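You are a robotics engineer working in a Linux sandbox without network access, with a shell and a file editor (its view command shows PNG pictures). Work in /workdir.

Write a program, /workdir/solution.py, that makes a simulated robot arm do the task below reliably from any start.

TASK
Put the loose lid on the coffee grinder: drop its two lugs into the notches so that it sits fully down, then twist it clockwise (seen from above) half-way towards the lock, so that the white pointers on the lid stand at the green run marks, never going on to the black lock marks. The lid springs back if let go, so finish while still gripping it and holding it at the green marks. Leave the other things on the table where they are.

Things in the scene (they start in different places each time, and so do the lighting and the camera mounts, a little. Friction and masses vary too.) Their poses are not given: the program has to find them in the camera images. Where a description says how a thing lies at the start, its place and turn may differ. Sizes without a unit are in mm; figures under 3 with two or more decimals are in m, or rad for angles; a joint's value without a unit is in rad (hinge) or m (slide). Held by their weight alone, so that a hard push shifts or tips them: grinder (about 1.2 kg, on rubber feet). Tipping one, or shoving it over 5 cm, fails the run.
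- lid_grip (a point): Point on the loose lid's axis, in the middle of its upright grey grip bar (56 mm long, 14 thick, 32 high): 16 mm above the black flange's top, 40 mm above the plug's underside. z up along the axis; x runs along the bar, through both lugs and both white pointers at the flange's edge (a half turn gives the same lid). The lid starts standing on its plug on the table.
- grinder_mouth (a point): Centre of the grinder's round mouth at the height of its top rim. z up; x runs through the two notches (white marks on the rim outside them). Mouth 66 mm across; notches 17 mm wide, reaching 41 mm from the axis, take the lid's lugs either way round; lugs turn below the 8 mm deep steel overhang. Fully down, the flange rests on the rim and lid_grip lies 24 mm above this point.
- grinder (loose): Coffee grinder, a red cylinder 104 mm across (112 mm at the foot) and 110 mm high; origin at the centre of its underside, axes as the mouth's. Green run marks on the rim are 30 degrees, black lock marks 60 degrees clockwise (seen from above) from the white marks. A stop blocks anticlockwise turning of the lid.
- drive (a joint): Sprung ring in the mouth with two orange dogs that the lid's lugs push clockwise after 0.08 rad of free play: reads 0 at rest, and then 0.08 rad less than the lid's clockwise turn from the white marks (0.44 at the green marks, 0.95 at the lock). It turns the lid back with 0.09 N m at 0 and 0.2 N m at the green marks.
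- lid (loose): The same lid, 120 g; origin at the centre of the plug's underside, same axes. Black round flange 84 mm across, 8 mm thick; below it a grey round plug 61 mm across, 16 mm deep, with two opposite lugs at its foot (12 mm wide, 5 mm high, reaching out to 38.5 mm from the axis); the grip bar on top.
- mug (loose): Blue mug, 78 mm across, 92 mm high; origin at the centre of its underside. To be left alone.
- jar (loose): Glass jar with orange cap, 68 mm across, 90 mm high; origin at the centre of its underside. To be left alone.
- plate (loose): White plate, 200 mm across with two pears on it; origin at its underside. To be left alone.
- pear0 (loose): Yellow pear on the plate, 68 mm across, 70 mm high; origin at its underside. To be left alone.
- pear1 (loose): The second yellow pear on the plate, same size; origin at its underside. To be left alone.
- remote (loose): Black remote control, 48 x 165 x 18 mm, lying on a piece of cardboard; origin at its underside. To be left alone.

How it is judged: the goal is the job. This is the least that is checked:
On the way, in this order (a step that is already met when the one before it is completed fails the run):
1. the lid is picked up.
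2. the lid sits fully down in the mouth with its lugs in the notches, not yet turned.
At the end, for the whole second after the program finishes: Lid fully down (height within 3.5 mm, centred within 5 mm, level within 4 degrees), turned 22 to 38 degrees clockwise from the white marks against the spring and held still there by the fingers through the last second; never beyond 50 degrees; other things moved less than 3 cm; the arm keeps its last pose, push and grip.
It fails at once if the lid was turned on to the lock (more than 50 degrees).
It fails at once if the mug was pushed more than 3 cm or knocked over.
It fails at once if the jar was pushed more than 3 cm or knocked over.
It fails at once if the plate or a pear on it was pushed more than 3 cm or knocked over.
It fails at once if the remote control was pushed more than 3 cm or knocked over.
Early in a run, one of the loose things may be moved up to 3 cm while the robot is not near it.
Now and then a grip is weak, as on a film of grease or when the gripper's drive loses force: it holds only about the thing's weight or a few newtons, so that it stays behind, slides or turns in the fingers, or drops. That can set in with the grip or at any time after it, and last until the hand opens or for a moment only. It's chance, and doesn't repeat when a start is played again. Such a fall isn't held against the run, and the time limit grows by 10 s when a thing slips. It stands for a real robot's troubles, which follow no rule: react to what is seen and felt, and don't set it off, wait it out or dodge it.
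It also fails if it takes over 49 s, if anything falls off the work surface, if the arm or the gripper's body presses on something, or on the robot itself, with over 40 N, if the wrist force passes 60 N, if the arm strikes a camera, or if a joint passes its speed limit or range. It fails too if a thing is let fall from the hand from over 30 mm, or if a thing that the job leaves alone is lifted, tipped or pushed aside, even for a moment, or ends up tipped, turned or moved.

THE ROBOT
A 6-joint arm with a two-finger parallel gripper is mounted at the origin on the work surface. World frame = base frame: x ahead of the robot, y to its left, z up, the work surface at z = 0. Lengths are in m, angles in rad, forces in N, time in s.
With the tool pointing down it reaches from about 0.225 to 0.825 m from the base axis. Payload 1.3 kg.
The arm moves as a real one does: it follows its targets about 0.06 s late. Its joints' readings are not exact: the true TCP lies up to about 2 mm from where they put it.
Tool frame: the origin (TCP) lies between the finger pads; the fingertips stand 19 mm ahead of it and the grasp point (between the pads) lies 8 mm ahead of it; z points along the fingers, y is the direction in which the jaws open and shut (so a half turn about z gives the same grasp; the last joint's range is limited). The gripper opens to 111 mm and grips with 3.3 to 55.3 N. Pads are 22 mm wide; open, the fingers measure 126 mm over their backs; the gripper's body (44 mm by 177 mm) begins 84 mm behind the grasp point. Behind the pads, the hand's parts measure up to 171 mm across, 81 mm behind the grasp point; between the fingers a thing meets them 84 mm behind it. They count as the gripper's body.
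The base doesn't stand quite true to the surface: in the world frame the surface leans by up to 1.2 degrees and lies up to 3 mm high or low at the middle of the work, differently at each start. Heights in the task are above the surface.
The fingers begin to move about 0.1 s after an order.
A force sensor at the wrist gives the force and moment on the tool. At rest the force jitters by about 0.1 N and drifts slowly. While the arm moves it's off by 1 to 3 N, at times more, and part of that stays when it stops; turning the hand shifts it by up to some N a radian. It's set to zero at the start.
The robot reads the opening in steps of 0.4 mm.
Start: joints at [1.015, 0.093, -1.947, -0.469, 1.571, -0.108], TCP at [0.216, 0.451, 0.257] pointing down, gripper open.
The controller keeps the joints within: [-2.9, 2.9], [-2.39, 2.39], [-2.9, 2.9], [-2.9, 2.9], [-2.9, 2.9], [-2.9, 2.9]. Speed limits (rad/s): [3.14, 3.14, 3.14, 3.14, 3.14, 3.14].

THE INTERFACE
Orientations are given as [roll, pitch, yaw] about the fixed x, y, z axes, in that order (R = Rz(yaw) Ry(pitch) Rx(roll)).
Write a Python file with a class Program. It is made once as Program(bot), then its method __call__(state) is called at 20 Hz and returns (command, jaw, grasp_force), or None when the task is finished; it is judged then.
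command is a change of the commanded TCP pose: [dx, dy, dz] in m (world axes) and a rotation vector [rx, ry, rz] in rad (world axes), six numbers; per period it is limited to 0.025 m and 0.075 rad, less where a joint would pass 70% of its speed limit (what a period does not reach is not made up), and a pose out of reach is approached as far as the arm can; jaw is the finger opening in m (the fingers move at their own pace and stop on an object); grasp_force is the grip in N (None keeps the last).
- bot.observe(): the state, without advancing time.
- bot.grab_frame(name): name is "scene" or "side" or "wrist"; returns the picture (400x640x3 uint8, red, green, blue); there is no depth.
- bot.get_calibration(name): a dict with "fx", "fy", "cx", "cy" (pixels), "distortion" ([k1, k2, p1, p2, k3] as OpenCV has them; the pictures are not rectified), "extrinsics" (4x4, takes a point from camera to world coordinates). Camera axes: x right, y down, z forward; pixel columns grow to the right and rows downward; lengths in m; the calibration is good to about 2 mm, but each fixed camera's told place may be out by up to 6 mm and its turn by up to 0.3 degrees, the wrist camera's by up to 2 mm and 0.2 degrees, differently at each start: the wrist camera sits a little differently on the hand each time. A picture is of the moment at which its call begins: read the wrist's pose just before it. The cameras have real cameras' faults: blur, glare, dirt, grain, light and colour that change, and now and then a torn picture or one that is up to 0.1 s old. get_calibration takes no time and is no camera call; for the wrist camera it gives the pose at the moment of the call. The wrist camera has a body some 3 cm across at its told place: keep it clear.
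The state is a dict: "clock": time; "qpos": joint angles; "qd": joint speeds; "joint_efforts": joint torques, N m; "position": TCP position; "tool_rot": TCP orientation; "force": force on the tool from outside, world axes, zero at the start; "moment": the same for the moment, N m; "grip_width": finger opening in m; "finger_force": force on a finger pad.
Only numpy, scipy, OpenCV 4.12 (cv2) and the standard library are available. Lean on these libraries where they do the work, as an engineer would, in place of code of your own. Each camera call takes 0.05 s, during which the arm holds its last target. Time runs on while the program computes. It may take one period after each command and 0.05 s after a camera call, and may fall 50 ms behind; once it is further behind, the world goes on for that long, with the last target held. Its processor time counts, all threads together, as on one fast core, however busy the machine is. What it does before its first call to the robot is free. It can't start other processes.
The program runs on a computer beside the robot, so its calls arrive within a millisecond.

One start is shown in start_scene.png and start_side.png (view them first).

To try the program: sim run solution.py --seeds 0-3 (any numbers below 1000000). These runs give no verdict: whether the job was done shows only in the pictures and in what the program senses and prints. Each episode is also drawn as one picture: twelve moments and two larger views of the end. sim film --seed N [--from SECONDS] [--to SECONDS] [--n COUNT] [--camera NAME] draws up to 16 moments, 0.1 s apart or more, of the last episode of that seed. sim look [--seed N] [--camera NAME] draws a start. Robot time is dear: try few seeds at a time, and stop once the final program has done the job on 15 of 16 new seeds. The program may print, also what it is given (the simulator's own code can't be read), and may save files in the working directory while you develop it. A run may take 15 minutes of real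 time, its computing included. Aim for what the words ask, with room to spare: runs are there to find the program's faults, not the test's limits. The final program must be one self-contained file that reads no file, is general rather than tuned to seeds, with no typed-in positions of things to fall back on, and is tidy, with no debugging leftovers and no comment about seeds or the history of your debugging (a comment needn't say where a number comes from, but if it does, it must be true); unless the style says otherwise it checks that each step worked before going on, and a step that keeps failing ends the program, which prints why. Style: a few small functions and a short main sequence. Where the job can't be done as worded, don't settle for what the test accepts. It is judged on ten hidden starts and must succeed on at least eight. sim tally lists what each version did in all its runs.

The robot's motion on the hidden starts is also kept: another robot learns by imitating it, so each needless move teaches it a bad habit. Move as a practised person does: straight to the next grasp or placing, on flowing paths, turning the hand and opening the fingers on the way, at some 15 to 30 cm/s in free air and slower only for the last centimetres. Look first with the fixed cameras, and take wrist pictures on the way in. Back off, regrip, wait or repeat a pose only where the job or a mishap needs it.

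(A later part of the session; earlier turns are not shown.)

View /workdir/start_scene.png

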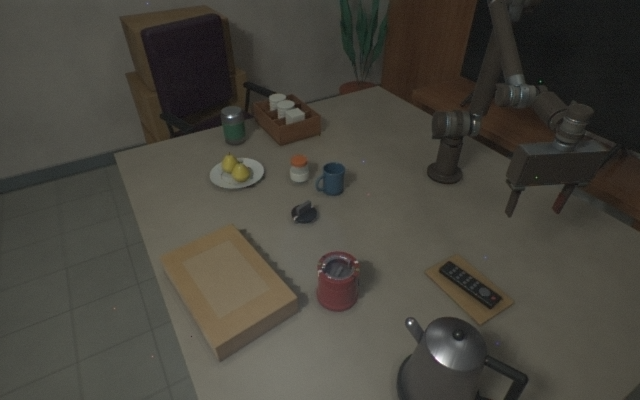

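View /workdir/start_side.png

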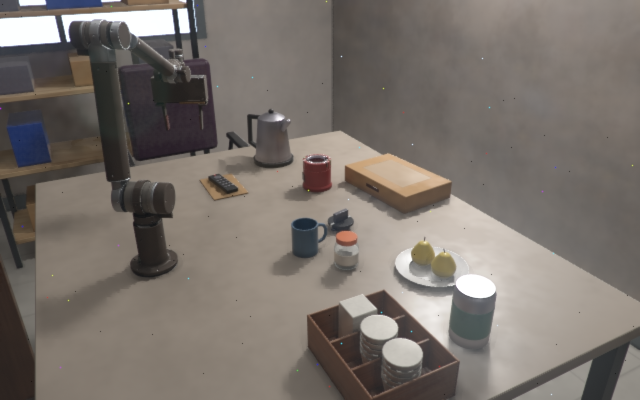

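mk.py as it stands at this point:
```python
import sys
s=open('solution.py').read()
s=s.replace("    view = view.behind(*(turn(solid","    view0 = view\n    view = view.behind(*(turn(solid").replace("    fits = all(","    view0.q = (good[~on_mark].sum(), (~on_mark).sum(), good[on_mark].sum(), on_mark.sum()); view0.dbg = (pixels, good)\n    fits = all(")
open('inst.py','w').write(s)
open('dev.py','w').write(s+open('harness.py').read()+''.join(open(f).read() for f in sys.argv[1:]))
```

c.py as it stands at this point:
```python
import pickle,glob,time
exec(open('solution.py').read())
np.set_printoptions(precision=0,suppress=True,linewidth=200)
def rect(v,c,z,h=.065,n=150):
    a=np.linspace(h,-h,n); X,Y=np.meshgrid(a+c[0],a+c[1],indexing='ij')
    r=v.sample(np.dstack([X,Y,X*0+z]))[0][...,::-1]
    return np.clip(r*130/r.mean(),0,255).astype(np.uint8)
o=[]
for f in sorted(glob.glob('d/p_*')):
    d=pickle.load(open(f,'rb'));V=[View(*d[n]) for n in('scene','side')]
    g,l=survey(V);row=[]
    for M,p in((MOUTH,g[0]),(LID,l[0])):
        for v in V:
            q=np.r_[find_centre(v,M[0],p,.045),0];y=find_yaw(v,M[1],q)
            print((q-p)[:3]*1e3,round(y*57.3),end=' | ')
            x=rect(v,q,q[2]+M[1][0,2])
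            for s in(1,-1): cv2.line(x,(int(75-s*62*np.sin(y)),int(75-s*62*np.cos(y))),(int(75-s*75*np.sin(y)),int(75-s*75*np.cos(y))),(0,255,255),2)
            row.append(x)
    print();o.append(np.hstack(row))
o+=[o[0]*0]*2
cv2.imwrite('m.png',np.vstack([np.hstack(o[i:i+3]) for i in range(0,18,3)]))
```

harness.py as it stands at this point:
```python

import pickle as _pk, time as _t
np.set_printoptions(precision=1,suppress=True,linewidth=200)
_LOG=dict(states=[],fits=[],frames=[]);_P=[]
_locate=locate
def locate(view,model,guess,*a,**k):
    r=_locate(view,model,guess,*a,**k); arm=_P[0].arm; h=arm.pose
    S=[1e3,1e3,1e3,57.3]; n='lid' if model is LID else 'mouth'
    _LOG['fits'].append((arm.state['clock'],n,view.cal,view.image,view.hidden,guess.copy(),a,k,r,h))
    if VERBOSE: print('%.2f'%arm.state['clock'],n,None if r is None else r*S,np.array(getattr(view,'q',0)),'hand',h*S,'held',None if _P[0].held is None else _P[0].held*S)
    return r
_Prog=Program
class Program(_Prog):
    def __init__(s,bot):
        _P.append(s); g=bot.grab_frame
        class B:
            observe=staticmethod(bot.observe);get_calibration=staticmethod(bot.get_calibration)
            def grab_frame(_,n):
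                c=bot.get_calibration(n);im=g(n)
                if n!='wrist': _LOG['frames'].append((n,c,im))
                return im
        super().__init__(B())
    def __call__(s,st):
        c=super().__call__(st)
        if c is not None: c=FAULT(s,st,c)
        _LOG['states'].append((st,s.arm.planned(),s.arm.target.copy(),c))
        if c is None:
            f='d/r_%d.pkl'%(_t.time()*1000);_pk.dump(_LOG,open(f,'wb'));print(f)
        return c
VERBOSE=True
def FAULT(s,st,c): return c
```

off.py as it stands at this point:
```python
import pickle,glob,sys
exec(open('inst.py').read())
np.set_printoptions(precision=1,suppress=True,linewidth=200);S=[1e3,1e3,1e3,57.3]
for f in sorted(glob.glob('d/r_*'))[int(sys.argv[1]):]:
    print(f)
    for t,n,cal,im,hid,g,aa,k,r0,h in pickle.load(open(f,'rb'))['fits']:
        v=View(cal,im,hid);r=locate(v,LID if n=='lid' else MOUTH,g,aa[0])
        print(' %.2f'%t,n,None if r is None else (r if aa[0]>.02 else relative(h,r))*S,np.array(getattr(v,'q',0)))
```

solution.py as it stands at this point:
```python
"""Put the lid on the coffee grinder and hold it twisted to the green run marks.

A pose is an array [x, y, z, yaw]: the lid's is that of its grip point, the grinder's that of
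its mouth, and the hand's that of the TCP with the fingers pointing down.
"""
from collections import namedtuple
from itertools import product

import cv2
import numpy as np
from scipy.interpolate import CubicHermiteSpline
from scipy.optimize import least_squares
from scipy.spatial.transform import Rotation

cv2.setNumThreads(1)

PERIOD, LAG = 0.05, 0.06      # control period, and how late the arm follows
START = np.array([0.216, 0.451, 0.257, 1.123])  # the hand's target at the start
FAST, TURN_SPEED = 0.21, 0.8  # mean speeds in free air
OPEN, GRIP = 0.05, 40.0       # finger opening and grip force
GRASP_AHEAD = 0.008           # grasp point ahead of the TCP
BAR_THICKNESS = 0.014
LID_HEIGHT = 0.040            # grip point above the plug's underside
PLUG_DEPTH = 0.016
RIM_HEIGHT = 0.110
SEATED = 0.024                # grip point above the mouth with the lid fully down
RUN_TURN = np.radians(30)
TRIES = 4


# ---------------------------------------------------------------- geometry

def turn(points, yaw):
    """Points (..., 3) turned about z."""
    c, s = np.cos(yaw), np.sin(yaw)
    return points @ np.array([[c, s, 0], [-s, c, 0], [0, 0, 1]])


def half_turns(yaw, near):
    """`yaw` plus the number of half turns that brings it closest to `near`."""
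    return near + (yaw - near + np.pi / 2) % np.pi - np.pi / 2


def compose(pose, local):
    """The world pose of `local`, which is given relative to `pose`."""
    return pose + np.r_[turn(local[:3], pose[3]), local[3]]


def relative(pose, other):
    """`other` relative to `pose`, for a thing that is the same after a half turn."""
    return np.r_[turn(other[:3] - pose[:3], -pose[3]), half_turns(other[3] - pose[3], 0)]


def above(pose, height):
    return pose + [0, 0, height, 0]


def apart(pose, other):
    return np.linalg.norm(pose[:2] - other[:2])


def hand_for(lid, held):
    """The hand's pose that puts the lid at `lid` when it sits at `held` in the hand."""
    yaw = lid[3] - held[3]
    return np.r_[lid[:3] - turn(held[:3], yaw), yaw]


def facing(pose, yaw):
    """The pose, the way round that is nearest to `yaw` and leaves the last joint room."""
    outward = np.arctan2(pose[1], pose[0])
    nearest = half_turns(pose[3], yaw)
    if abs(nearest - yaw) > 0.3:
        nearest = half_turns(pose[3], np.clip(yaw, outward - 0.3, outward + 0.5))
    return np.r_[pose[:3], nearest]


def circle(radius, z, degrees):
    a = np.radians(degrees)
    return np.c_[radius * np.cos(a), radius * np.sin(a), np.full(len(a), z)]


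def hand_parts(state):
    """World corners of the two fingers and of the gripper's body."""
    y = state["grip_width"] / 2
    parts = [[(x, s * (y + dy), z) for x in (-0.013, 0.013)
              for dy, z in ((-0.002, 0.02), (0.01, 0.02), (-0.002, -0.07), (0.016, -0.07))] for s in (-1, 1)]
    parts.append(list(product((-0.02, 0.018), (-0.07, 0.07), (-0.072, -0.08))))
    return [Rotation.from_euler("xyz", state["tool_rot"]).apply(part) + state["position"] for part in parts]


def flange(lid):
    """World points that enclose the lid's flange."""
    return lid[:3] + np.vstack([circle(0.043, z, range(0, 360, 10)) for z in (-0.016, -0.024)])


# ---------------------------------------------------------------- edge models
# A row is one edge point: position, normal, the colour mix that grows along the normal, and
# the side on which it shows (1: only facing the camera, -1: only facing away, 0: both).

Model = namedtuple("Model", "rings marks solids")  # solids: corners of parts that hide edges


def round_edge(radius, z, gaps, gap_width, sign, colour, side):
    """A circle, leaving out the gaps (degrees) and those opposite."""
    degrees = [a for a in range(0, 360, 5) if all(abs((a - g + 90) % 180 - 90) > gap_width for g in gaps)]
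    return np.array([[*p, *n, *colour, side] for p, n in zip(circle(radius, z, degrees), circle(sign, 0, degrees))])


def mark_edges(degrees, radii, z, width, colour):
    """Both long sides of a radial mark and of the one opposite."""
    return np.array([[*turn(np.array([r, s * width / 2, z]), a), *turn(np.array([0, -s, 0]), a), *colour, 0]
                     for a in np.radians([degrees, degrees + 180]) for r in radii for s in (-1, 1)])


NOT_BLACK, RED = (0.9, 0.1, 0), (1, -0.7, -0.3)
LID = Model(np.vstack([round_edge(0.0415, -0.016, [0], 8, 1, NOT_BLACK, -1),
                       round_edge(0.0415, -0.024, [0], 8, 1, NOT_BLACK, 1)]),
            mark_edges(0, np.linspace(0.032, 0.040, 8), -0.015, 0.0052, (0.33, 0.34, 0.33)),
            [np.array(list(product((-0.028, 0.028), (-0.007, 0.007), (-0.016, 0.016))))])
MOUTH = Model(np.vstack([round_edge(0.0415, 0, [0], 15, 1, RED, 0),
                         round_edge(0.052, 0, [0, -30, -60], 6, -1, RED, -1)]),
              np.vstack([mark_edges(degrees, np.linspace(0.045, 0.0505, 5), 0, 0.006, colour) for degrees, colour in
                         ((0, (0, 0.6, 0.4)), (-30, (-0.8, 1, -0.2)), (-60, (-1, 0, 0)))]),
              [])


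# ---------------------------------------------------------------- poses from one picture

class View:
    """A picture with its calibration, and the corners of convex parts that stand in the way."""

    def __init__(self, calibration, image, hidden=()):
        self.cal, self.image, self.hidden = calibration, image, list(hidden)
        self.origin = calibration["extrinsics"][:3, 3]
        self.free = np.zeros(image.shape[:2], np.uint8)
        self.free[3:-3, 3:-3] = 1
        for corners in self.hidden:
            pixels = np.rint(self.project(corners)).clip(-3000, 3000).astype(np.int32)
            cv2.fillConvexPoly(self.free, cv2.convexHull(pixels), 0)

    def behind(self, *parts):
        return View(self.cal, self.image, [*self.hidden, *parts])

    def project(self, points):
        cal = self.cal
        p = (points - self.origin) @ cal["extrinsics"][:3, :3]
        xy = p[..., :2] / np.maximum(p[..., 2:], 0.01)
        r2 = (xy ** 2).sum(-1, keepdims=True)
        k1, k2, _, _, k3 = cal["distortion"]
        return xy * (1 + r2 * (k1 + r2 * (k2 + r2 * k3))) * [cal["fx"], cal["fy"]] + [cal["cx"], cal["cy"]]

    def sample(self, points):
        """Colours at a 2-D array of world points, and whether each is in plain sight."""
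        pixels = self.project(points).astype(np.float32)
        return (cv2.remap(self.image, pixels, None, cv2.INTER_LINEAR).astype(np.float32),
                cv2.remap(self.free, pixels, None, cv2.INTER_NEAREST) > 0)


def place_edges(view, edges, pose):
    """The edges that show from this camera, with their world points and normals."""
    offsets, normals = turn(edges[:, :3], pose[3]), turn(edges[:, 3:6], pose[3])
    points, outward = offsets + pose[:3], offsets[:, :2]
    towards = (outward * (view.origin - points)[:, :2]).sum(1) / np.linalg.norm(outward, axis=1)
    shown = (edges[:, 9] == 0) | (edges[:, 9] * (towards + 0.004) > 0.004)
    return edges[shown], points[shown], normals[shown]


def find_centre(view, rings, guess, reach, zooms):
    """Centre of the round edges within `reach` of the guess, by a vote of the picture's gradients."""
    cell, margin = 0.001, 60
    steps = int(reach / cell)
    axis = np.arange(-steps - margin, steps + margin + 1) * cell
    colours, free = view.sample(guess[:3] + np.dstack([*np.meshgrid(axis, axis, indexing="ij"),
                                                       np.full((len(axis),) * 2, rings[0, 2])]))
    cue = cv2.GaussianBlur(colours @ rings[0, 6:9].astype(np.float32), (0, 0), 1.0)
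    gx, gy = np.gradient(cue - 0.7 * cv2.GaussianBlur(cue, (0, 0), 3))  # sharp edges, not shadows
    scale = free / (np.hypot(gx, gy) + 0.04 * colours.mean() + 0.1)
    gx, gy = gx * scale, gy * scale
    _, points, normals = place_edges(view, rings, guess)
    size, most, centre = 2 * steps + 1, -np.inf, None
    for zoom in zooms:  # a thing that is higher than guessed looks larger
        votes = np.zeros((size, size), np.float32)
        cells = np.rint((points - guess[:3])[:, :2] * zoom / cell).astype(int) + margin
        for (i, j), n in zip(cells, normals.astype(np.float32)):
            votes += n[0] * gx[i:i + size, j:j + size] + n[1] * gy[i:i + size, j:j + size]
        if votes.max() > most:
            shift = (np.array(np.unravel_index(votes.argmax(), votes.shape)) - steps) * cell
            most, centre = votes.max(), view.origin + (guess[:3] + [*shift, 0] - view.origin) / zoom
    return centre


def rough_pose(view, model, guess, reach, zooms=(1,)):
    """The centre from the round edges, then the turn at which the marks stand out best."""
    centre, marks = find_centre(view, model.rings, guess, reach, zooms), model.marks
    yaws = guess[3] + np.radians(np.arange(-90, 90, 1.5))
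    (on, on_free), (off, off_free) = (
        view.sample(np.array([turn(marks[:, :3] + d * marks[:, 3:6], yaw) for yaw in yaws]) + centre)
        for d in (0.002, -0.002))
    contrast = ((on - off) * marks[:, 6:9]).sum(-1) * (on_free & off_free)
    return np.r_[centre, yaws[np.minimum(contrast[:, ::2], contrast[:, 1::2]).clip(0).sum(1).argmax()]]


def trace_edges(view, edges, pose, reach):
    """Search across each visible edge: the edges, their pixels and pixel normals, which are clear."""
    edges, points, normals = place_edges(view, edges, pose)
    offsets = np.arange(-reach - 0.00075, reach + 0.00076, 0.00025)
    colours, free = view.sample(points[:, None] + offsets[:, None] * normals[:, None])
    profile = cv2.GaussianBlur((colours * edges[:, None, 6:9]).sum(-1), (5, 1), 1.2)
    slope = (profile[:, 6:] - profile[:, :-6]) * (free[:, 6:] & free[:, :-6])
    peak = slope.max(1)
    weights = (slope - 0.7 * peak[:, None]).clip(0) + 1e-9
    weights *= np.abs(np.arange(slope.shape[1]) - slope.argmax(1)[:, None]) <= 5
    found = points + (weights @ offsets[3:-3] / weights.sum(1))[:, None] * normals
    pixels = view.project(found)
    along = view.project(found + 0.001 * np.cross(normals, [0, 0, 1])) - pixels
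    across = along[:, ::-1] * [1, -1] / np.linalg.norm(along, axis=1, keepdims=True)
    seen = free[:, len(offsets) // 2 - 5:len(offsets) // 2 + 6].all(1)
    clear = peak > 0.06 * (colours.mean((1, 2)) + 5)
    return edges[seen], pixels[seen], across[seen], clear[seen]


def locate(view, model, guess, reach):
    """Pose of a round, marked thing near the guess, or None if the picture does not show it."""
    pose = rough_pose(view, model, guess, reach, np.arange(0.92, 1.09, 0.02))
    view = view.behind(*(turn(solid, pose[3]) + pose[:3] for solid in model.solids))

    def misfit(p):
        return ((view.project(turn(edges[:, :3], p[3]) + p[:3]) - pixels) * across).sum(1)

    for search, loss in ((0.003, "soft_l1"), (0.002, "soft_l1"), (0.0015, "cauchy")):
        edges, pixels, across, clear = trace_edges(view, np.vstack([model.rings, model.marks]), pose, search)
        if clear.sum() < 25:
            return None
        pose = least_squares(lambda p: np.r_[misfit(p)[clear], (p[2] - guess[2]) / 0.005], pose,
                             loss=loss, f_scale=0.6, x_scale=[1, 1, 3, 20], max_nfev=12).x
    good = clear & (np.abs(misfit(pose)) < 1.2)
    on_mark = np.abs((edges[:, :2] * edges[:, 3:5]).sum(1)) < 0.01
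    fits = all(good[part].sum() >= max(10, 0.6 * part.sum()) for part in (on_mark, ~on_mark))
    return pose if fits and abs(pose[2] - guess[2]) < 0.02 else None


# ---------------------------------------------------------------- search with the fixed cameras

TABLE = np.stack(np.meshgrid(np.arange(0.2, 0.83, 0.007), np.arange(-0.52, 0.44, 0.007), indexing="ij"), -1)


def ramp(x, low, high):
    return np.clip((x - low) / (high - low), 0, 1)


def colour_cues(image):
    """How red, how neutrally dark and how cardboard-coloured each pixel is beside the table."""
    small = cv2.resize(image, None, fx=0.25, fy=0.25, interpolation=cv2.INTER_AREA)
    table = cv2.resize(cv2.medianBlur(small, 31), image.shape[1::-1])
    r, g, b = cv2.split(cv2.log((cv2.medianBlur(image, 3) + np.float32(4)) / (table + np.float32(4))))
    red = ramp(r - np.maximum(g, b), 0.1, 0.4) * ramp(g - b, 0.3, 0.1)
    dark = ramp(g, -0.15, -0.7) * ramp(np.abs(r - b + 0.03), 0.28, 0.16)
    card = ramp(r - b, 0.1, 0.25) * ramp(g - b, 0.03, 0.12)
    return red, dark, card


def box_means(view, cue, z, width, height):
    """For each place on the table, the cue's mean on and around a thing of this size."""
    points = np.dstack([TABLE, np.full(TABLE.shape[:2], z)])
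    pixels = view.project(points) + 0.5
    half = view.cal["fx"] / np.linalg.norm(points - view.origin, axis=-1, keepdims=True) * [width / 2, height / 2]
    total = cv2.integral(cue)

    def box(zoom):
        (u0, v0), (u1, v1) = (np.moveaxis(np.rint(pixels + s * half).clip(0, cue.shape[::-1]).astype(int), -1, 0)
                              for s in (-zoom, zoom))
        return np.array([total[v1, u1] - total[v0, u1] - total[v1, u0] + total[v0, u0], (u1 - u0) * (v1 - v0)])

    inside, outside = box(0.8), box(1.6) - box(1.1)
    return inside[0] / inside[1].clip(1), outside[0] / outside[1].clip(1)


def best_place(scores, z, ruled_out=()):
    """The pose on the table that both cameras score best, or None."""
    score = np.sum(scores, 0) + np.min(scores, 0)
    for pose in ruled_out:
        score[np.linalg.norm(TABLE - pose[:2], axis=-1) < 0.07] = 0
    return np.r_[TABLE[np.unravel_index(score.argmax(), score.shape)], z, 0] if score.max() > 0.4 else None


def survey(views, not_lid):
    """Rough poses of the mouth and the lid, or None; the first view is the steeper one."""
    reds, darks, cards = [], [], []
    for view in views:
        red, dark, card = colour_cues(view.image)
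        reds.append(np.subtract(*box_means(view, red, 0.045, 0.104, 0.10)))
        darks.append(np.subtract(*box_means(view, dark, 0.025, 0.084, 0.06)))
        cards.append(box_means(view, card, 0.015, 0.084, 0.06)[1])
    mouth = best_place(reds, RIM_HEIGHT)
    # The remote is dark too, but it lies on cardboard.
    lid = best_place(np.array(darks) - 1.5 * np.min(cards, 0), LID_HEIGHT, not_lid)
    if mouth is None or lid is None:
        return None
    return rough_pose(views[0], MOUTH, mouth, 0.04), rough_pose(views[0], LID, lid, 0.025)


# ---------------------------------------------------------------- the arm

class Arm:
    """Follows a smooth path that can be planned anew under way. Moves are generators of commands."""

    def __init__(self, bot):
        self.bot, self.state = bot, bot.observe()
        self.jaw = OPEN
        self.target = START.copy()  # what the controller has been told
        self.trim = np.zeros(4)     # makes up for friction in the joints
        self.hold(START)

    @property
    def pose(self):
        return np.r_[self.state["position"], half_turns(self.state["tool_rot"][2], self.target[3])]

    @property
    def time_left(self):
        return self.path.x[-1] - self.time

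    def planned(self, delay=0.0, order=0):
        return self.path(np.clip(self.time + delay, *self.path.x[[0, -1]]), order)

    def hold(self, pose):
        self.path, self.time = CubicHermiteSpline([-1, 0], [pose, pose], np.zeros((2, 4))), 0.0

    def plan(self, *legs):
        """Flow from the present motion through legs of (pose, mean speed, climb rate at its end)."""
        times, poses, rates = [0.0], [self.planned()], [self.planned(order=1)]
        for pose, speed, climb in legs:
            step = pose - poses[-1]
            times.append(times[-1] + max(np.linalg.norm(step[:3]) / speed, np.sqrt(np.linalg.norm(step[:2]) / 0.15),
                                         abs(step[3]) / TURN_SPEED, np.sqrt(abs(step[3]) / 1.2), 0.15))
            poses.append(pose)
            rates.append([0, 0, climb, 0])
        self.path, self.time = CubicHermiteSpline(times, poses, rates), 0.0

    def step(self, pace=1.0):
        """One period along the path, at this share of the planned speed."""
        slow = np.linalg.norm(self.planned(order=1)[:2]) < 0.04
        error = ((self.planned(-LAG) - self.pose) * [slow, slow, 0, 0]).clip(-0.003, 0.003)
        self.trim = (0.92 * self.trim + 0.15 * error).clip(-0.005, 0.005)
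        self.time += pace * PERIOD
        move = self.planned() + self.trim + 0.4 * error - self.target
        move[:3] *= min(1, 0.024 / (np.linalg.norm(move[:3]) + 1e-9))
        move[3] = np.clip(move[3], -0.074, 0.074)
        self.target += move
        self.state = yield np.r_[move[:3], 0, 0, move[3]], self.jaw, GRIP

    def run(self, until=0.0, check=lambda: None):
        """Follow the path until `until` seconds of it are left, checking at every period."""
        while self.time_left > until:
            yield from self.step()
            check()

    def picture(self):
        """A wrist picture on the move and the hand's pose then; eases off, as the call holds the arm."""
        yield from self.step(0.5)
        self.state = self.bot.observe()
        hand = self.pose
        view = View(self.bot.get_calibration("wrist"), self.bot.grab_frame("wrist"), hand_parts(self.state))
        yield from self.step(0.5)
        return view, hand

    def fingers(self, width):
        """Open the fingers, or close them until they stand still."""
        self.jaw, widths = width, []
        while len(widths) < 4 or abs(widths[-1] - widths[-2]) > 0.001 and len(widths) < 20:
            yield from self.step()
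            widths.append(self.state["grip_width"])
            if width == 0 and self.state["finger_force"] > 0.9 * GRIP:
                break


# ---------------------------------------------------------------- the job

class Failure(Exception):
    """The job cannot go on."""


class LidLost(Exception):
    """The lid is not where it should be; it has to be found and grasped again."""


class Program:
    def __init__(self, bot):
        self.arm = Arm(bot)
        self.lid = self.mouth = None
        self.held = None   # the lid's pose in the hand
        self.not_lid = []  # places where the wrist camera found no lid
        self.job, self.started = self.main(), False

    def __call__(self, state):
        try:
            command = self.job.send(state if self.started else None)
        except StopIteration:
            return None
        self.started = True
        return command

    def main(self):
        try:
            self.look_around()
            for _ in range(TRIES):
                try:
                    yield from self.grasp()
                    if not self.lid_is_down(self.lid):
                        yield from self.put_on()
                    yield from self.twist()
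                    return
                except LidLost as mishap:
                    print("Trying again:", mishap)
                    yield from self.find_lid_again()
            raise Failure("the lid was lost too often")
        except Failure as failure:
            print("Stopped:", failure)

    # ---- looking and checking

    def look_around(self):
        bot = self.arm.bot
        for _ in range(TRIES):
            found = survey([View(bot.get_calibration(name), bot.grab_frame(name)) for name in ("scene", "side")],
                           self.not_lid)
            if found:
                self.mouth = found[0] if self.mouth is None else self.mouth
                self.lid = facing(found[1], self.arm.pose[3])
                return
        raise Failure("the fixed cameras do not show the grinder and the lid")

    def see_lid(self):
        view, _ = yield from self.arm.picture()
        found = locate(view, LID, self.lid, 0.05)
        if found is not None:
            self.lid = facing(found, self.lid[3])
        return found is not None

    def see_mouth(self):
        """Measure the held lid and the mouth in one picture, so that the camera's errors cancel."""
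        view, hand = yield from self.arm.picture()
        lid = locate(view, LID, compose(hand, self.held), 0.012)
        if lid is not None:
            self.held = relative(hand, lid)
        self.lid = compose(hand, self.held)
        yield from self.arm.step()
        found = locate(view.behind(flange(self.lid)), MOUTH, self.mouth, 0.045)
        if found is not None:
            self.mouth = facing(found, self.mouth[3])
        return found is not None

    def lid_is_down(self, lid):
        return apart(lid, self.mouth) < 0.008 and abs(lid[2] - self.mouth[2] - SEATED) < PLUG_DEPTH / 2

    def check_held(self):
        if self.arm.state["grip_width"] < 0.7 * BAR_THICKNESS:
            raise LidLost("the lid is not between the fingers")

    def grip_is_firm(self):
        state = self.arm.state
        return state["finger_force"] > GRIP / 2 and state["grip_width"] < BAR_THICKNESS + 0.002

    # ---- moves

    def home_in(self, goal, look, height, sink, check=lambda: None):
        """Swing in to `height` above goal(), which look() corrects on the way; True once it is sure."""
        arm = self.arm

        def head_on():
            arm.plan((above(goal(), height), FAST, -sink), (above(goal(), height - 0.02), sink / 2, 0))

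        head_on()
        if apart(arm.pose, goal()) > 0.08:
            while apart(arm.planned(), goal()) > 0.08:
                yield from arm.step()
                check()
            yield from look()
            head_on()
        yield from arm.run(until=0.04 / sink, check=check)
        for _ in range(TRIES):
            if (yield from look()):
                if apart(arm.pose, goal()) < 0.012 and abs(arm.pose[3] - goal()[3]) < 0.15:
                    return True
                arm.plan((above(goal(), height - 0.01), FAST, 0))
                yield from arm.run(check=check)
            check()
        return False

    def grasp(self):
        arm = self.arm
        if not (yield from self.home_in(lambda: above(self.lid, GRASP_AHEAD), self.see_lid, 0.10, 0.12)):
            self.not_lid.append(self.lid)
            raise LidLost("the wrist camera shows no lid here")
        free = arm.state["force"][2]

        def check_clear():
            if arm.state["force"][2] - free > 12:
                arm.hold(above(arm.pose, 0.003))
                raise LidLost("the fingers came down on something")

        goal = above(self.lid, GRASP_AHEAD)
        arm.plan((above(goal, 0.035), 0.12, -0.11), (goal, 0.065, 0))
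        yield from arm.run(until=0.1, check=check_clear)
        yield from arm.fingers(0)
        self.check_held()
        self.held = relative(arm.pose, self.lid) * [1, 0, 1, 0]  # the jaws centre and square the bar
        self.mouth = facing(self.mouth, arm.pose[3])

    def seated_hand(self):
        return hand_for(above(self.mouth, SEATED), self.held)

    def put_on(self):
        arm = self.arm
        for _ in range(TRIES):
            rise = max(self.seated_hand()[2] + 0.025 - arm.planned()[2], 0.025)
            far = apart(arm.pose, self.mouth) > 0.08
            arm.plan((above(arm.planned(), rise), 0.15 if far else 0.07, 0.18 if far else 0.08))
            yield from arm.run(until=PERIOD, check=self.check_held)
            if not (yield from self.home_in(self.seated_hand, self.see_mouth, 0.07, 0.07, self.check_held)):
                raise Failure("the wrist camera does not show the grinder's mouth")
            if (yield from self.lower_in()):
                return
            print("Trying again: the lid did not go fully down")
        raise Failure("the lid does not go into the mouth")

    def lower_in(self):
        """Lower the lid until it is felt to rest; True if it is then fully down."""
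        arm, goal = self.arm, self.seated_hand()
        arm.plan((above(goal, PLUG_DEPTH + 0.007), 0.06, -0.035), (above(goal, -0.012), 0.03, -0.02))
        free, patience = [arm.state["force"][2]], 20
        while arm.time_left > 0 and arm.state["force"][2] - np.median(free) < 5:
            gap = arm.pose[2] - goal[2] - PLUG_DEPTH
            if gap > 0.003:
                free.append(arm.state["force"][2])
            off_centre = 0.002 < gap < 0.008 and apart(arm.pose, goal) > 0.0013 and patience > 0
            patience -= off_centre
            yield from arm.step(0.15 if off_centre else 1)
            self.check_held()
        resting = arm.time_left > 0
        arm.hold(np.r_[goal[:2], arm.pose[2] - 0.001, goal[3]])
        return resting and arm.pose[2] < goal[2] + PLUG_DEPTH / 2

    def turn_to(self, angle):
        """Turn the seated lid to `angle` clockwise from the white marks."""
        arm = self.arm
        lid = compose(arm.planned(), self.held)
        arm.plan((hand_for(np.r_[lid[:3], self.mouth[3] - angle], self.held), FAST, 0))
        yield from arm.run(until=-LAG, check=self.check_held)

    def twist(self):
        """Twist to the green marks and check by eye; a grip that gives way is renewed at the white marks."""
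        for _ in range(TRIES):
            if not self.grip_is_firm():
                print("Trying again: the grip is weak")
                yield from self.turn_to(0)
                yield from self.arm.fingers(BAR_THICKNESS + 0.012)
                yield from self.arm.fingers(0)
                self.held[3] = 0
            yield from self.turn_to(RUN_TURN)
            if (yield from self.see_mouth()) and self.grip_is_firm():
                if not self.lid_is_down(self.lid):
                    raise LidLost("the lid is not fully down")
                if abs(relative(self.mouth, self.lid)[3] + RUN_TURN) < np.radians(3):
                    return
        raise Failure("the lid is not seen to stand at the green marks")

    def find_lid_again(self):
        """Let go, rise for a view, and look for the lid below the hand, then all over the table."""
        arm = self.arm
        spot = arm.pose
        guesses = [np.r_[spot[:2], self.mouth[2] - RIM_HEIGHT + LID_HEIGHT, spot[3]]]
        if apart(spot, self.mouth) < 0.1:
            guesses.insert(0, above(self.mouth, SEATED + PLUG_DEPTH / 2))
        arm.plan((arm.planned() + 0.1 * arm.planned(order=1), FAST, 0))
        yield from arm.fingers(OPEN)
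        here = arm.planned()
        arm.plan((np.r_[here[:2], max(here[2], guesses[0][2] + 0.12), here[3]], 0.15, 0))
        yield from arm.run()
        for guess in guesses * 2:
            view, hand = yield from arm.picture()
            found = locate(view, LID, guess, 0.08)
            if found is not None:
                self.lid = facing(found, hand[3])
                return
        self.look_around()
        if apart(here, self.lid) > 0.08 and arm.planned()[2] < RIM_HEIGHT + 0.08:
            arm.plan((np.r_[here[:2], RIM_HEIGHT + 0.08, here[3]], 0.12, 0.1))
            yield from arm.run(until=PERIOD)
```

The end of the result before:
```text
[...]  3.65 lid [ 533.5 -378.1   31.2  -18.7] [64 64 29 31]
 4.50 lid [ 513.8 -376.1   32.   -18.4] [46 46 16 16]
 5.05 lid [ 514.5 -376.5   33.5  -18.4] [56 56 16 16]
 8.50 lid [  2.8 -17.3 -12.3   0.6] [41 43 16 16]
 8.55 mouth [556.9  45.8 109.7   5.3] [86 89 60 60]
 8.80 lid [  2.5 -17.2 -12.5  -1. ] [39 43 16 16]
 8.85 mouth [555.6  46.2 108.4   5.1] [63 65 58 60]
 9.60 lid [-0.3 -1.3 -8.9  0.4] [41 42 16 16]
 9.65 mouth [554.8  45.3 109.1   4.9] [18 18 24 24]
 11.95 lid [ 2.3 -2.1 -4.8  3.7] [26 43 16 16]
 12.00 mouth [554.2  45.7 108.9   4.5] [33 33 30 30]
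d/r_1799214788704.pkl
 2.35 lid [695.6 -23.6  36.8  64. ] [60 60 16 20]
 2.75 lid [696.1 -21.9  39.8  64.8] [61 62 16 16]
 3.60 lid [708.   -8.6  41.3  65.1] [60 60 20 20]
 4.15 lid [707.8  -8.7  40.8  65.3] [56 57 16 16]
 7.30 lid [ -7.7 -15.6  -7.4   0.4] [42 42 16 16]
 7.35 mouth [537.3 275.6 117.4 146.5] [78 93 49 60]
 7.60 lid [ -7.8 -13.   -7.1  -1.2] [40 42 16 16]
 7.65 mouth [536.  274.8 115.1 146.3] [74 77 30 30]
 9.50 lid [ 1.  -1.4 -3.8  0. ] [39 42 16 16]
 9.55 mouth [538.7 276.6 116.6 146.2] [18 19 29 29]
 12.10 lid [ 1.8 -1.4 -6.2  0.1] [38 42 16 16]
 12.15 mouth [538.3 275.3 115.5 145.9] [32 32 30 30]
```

```bash
cd /workdir; python3 - <<'E'
s=open('solution.py').read()
a=s.index("NOT_BLACK, RED =");b=s.index("MOUTH = Model")
s=s[:a]+'''def lid_model(surround):
    """The lid, for a background that has more of this colour mix than the black flange."""
    return Model(np.vstack([round_edge(0.0415, -0.016, [0], 8, 1, surround, -1),
                            round_edge(0.0415, -0.024, [0], 8, 1, surround, 1)]),
                 mark_edges(0, np.linspace(0.032, 0.040, 8), -0.015, 0.0052, (0.33, 0.34, 0.33)),
                 [np.array(list(product((-0.028, 0.028), (-0.007, 0.007), (-0.016, 0.016))))])


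RED = (1, -0.7, -0.3)
LID, LID_ON_RIM = lid_model((0.9, 0.1, 0)), lid_model(RED)
'''+s[b:]
s=s.replace("def see_mouth(self):","def see_mouth(self, lid_model=LID):").replace("lid = locate(view, LID, compose(hand","lid = locate(view, lid_model, compose(hand").replace("self.see_mouth())","self.see_mouth(LID_ON_RIM))").replace("see_mouth(self, lid_model=LID)","see_mouth(self, model=LID)").replace("locate(view, lid_model,","locate(view, model,")
s=s.replace("""        for guess in guesses * 2:
            view, hand = yield from arm.picture()
            found = locate(view, LID, guess, 0.08)""","""        for guess, model in guesses * 2:
            view, hand = yield from arm.picture()
            found = locate(view, model, guess, 0.08)""").replace("guesses = [np.r_[spot[:2], self.mouth[2] - RIM_HEIGHT + LID_HEIGHT, spot[3]]]","guesses = [(np.r_[spot[:2], self.mouth[2] - RIM_HEIGHT + LID_HEIGHT, spot[3]], LID)]").replace("guesses.insert(0, above(self.mouth, SEATED + PLUG_DEPTH / 2))","guesses[:0] = [(above(self.mouth, SEATED + PLUG_DEPTH / 2), model) for model in (LID_ON_RIM, LID)]").replace("guesses[0][2] + 0.12","guesses[0][0][2] + 0.12")
s=s.replace("found = locate(view, LID, self.lid, 0.05)","found = locate(view, LID_ON_RIM if self.lid_is_down(self.lid) else LID, self.lid, 0.05)")
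open('solution.py','w').write(s)
E
sed -i "s/n='lid' if model is LID else 'mouth'/n='lid' if model is LID else 'mouth' if model is MOUTH else 'lidr'/" harness.py
sed -i "s/LID if n=='lid' else MOUTH/dict(lid=LID,mouth=MOUTH,lidr=LID_ON_RIM)[n]/" show.py off.py
python3 mk.py; sed "s/lid=LID,/lid=LID_ON_RIM,/" off.py > c.py; python3 c.py 0 | grep -E "^ (9.50|11.95|12.10)"; sim run dev.py --seeds 0-3
```

```text
 9.50 lid [ 1.2  0.7 -8.7  0.1] [34 43 16 16]
 11.95 lid [  1.6  -0.3 -10.8   0.2] [40 43 16 16]
 9.50 lid [ 2.  -1.1 -3.3 -0.3] [31 43 16 16]
 12.10 lid [ 1.5 -1.5 -6.9  0.3] [40 42 16 16]
seed 0: ran (12.5 s)
  peaks (forces smoothed over 0.04 s; joint_speed as a share of its limit): {'wrist_N': 12.84, 'joint_speed': 0.49}
  printed:
    2.80 lid [697.7 -22.8  39.2  65.1] [54 54 16 16] hand [639.6  18.3 209.8  65.1] held None
    3.65 lid [707.9  -8.5  41.3  65.1] [59 60 20 20] hand [699.6 -22.8 146.1  65.2] held None
    4.15 lid [707.9  -8.6  41.1  65.3] [55 56 16 16] hand [708.5  -3.4 139.3  65.3] held None
    7.85 lid [564.3 204.4 236.7 -11.2] [38 44 16 16] hand [561.9 212.1 245.1 -13.8] held [-0.6  0.  -8.7 -0. ]
    7.90 mouth [533.2 278.  115.7 -33.8] [45 58 24 35] hand [562.  210.3 244.9 -15.4] held [ -1.5  -1.7 -10.    0.6]
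    8.70 lid [534.5 277.3 212.6 -34.9] [40 41 16 16] hand [534.2 279.4 216.5 -34.7] held [ -1.5  -1.7 -10.    0.6]
    8.75 mouth [532.6 278.1 113.9 -34.1] [19 19 24 24] hand [535.6 279.8 216.5 -34.7] held [-0.9 -1.2 -8.7 -0.1]
    11.15 lidr [533.4 278.4 139.4 -62.8] [35 42 16 16] hand [535.3 277.6 148.1 -63.3] held [-0.9 -1.2 -8.7 -0.1]
    11.20 mouth [533.5 278.6 115.9 -34. ] [32 32 30 30] hand [535.3 277.6 148.1 -63.3] held [-1.5 -1.4 -8.7  0.4]
    d/r_1799215123680.pkl
seed 1: ran (10.65 s)
  peaks (forces smoothed over 0.04 s; joint_speed as a share of its limit): {'wrist_N': 7.22, 'joint_speed': 0.37}
  printed:
    2.05 lid [449.3  20.7  39.1  -8.4] [62 64 27 28] hand [425.6  80.9 203.4  -1.1] held None
    2.90 lid [450.5  21.4  40.5  -8.1] [54 56 16 16] hand [449.5  21.4 140.6  -8.5] held None
    6.05 lid [564.8 202.6 220.7  20.7] [43 43 16 16] hand [567.2 218.  229.2  22.6] held [-0.2  0.  -8.7  0. ]
    6.10 mouth [605.  263.9 107.4  30.2] [97 99 48 50] hand [573.8 216.5 229.9  23.1] held [-0.5  0.8 -9.6  0.2]
    6.80 lid [608.4 264.5 204.5  30.3] [40 41 16 16] hand [606.5 266.4 211.1  30.1] held [-0.5  0.8 -9.6  0.2]
    6.85 mouth [604.4 263.8 107.4  30.3] [17 17 21 21] hand [605.3 267.1 209.8  30.1] held [-0.2  0.3 -9.8  0.3]
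    9.30 lidr [606.1 264.6 131.7   0.8] [32 43 16 16] hand [606.  263.9 140.4   0.6] held [-0.2  0.3 -9.8  0.3]
    9.35 mouth [604.6 264.7 108.   30.1] [31 32 29 30] hand [606.  263.9 140.4   0.6] held [ 0.2  0.7 -8.7  0.2]
    d/r_1799215123613.pkl
seed 2: ran (11.5 s)
  peaks (forces smoothed over 0.04 s; joint_speed as a share of its limit): {'wrist_N': 10.33, 'joint_speed': 0.37}
  printed:
    2.50 lid [584.  -22.8  35.7 -15.7] [64 64 31 31] hand [549.7  33.6 204.   -0.6] held None
    3.35 lid [584.8 -20.9  36.8 -15.4] [52 53 18 18] hand [583.7 -25.9 140.  -16. ] held None
    6.25 lid [526.5  55.3 213.5 -22.4] [40 43 16 16] hand [522.   68.  223.8 -22.8] held [-0.6  0.  -8.9  0. ]
    6.30 mouth None [21 31  9 10] hand [519.3  62.7 223.9 -23.7] held [-0.6 -1.4 -8.9  0.4]
    7.10 lid [478.3 127.5 205.6 -27. ] [41 42 16 16] hand [478.7 127.  210.3 -27.5] held [-0.6 -1.4 -8.9  0.4]
    7.15 mouth [481.9 146.3 111.4 -28.6] [33 33 25 25] hand [479.9 127.6 210.  -27.5] held [-0.8 -1.3 -8.9  0.5]
    7.70 lid [481.1 150.6 195.3 -28.6] [40 43 16 16] hand [483.4 145.9 204.  -28.9] held [-0.8 -1.3 -8.9  0.5]
    7.75 mouth [481.3 146.7 110.  -28.7] [25 26 30 30] hand [483.8 145.7 204.1 -29.1] held [-0.7 -1.  -8.7  0.1]
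    10.15 lidr [483.1 146.3 135.2 -57.8] [34 43 16 16] hand [483.9 146.8 142.2 -58.2] held [-0.7 -1.  -8.7  0.1]
    10.20 mouth [482.4 148.1 110.7 -29.1] [31 31 29 29] hand [483.9 146.8 142.2 -58.2] held [-0.  -0.9 -7.   0.4]
    d/r_1799215124617.pkl
seed 3: ran (13.55 s)
  peaks (forces smoothed over 0.04 s; joint_speed as a share of its limit): {'wrist_N': 8.84, 'joint_speed': 0.37}
  printed:
    3.70 lid [ 533.5 -377.4   31.7  -18.6] [63 63 31 31] hand [ 510.6 -300.8  217.6  -24. ] held None
    4.60 lid [ 514.  -376.1   32.3  -18.3] [53 53 15 16] hand [ 534.9 -377.   135.1  -18.6] held None
    5.15 lid [ 514.5 -376.5   33.4  -18.5] [56 56 16 16] hand [ 511.8 -379.   129.   -18.6] held None
    8.90 lid [550.6 -31.3 237.    0.1] [40 43 16 16] hand [551.8 -22.2 245.5   0.5] held [-0.2  0.  -9.  -0. ]
    8.95 mouth [555.5  45.9 107.9   5. ] [68 70 59 60] hand [552.6 -24.  245.2   0.3] held [-0.3 -0.8 -8.5  0.1]
    9.70 lid [555.7  44.7 201.9   5. ] [39 42 16 16] hand [555.4  44.2 206.9   4.9] held [-0.3 -0.8 -8.5  0.1]
    9.75 mouth [554.6  45.4 109.4   4.9] [21 22 23 23] hand [556.7  44.9 207.1   4.9] held [-0.2 -1.  -8.2  0.1]
    12.20 lidr [556.5  44.9 132.3 -24.1] [38 42 16 16] hand [556.6  45.4 140.  -24.3] held [-0.2 -1.  -8.2  0.1]
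    12.25 mouth [554.4  46.  108.8   4.8] [30 31 24 24] hand [556.6  45.4 140.  -24.3] held [ 0.1 -0.6 -7.7  0.2]
    d/r_1799215124519.pkl
seed 0 drawn, picture: /workdir/pics/film_30_0.png
seed 1 drawn, picture: /workdir/pics/film_30_1.png
seed 2 drawn, picture: /workdir/pics/film_30_2.png
seed 3 drawn, picture: /workdir/pics/film_30_3.png
4 run
```

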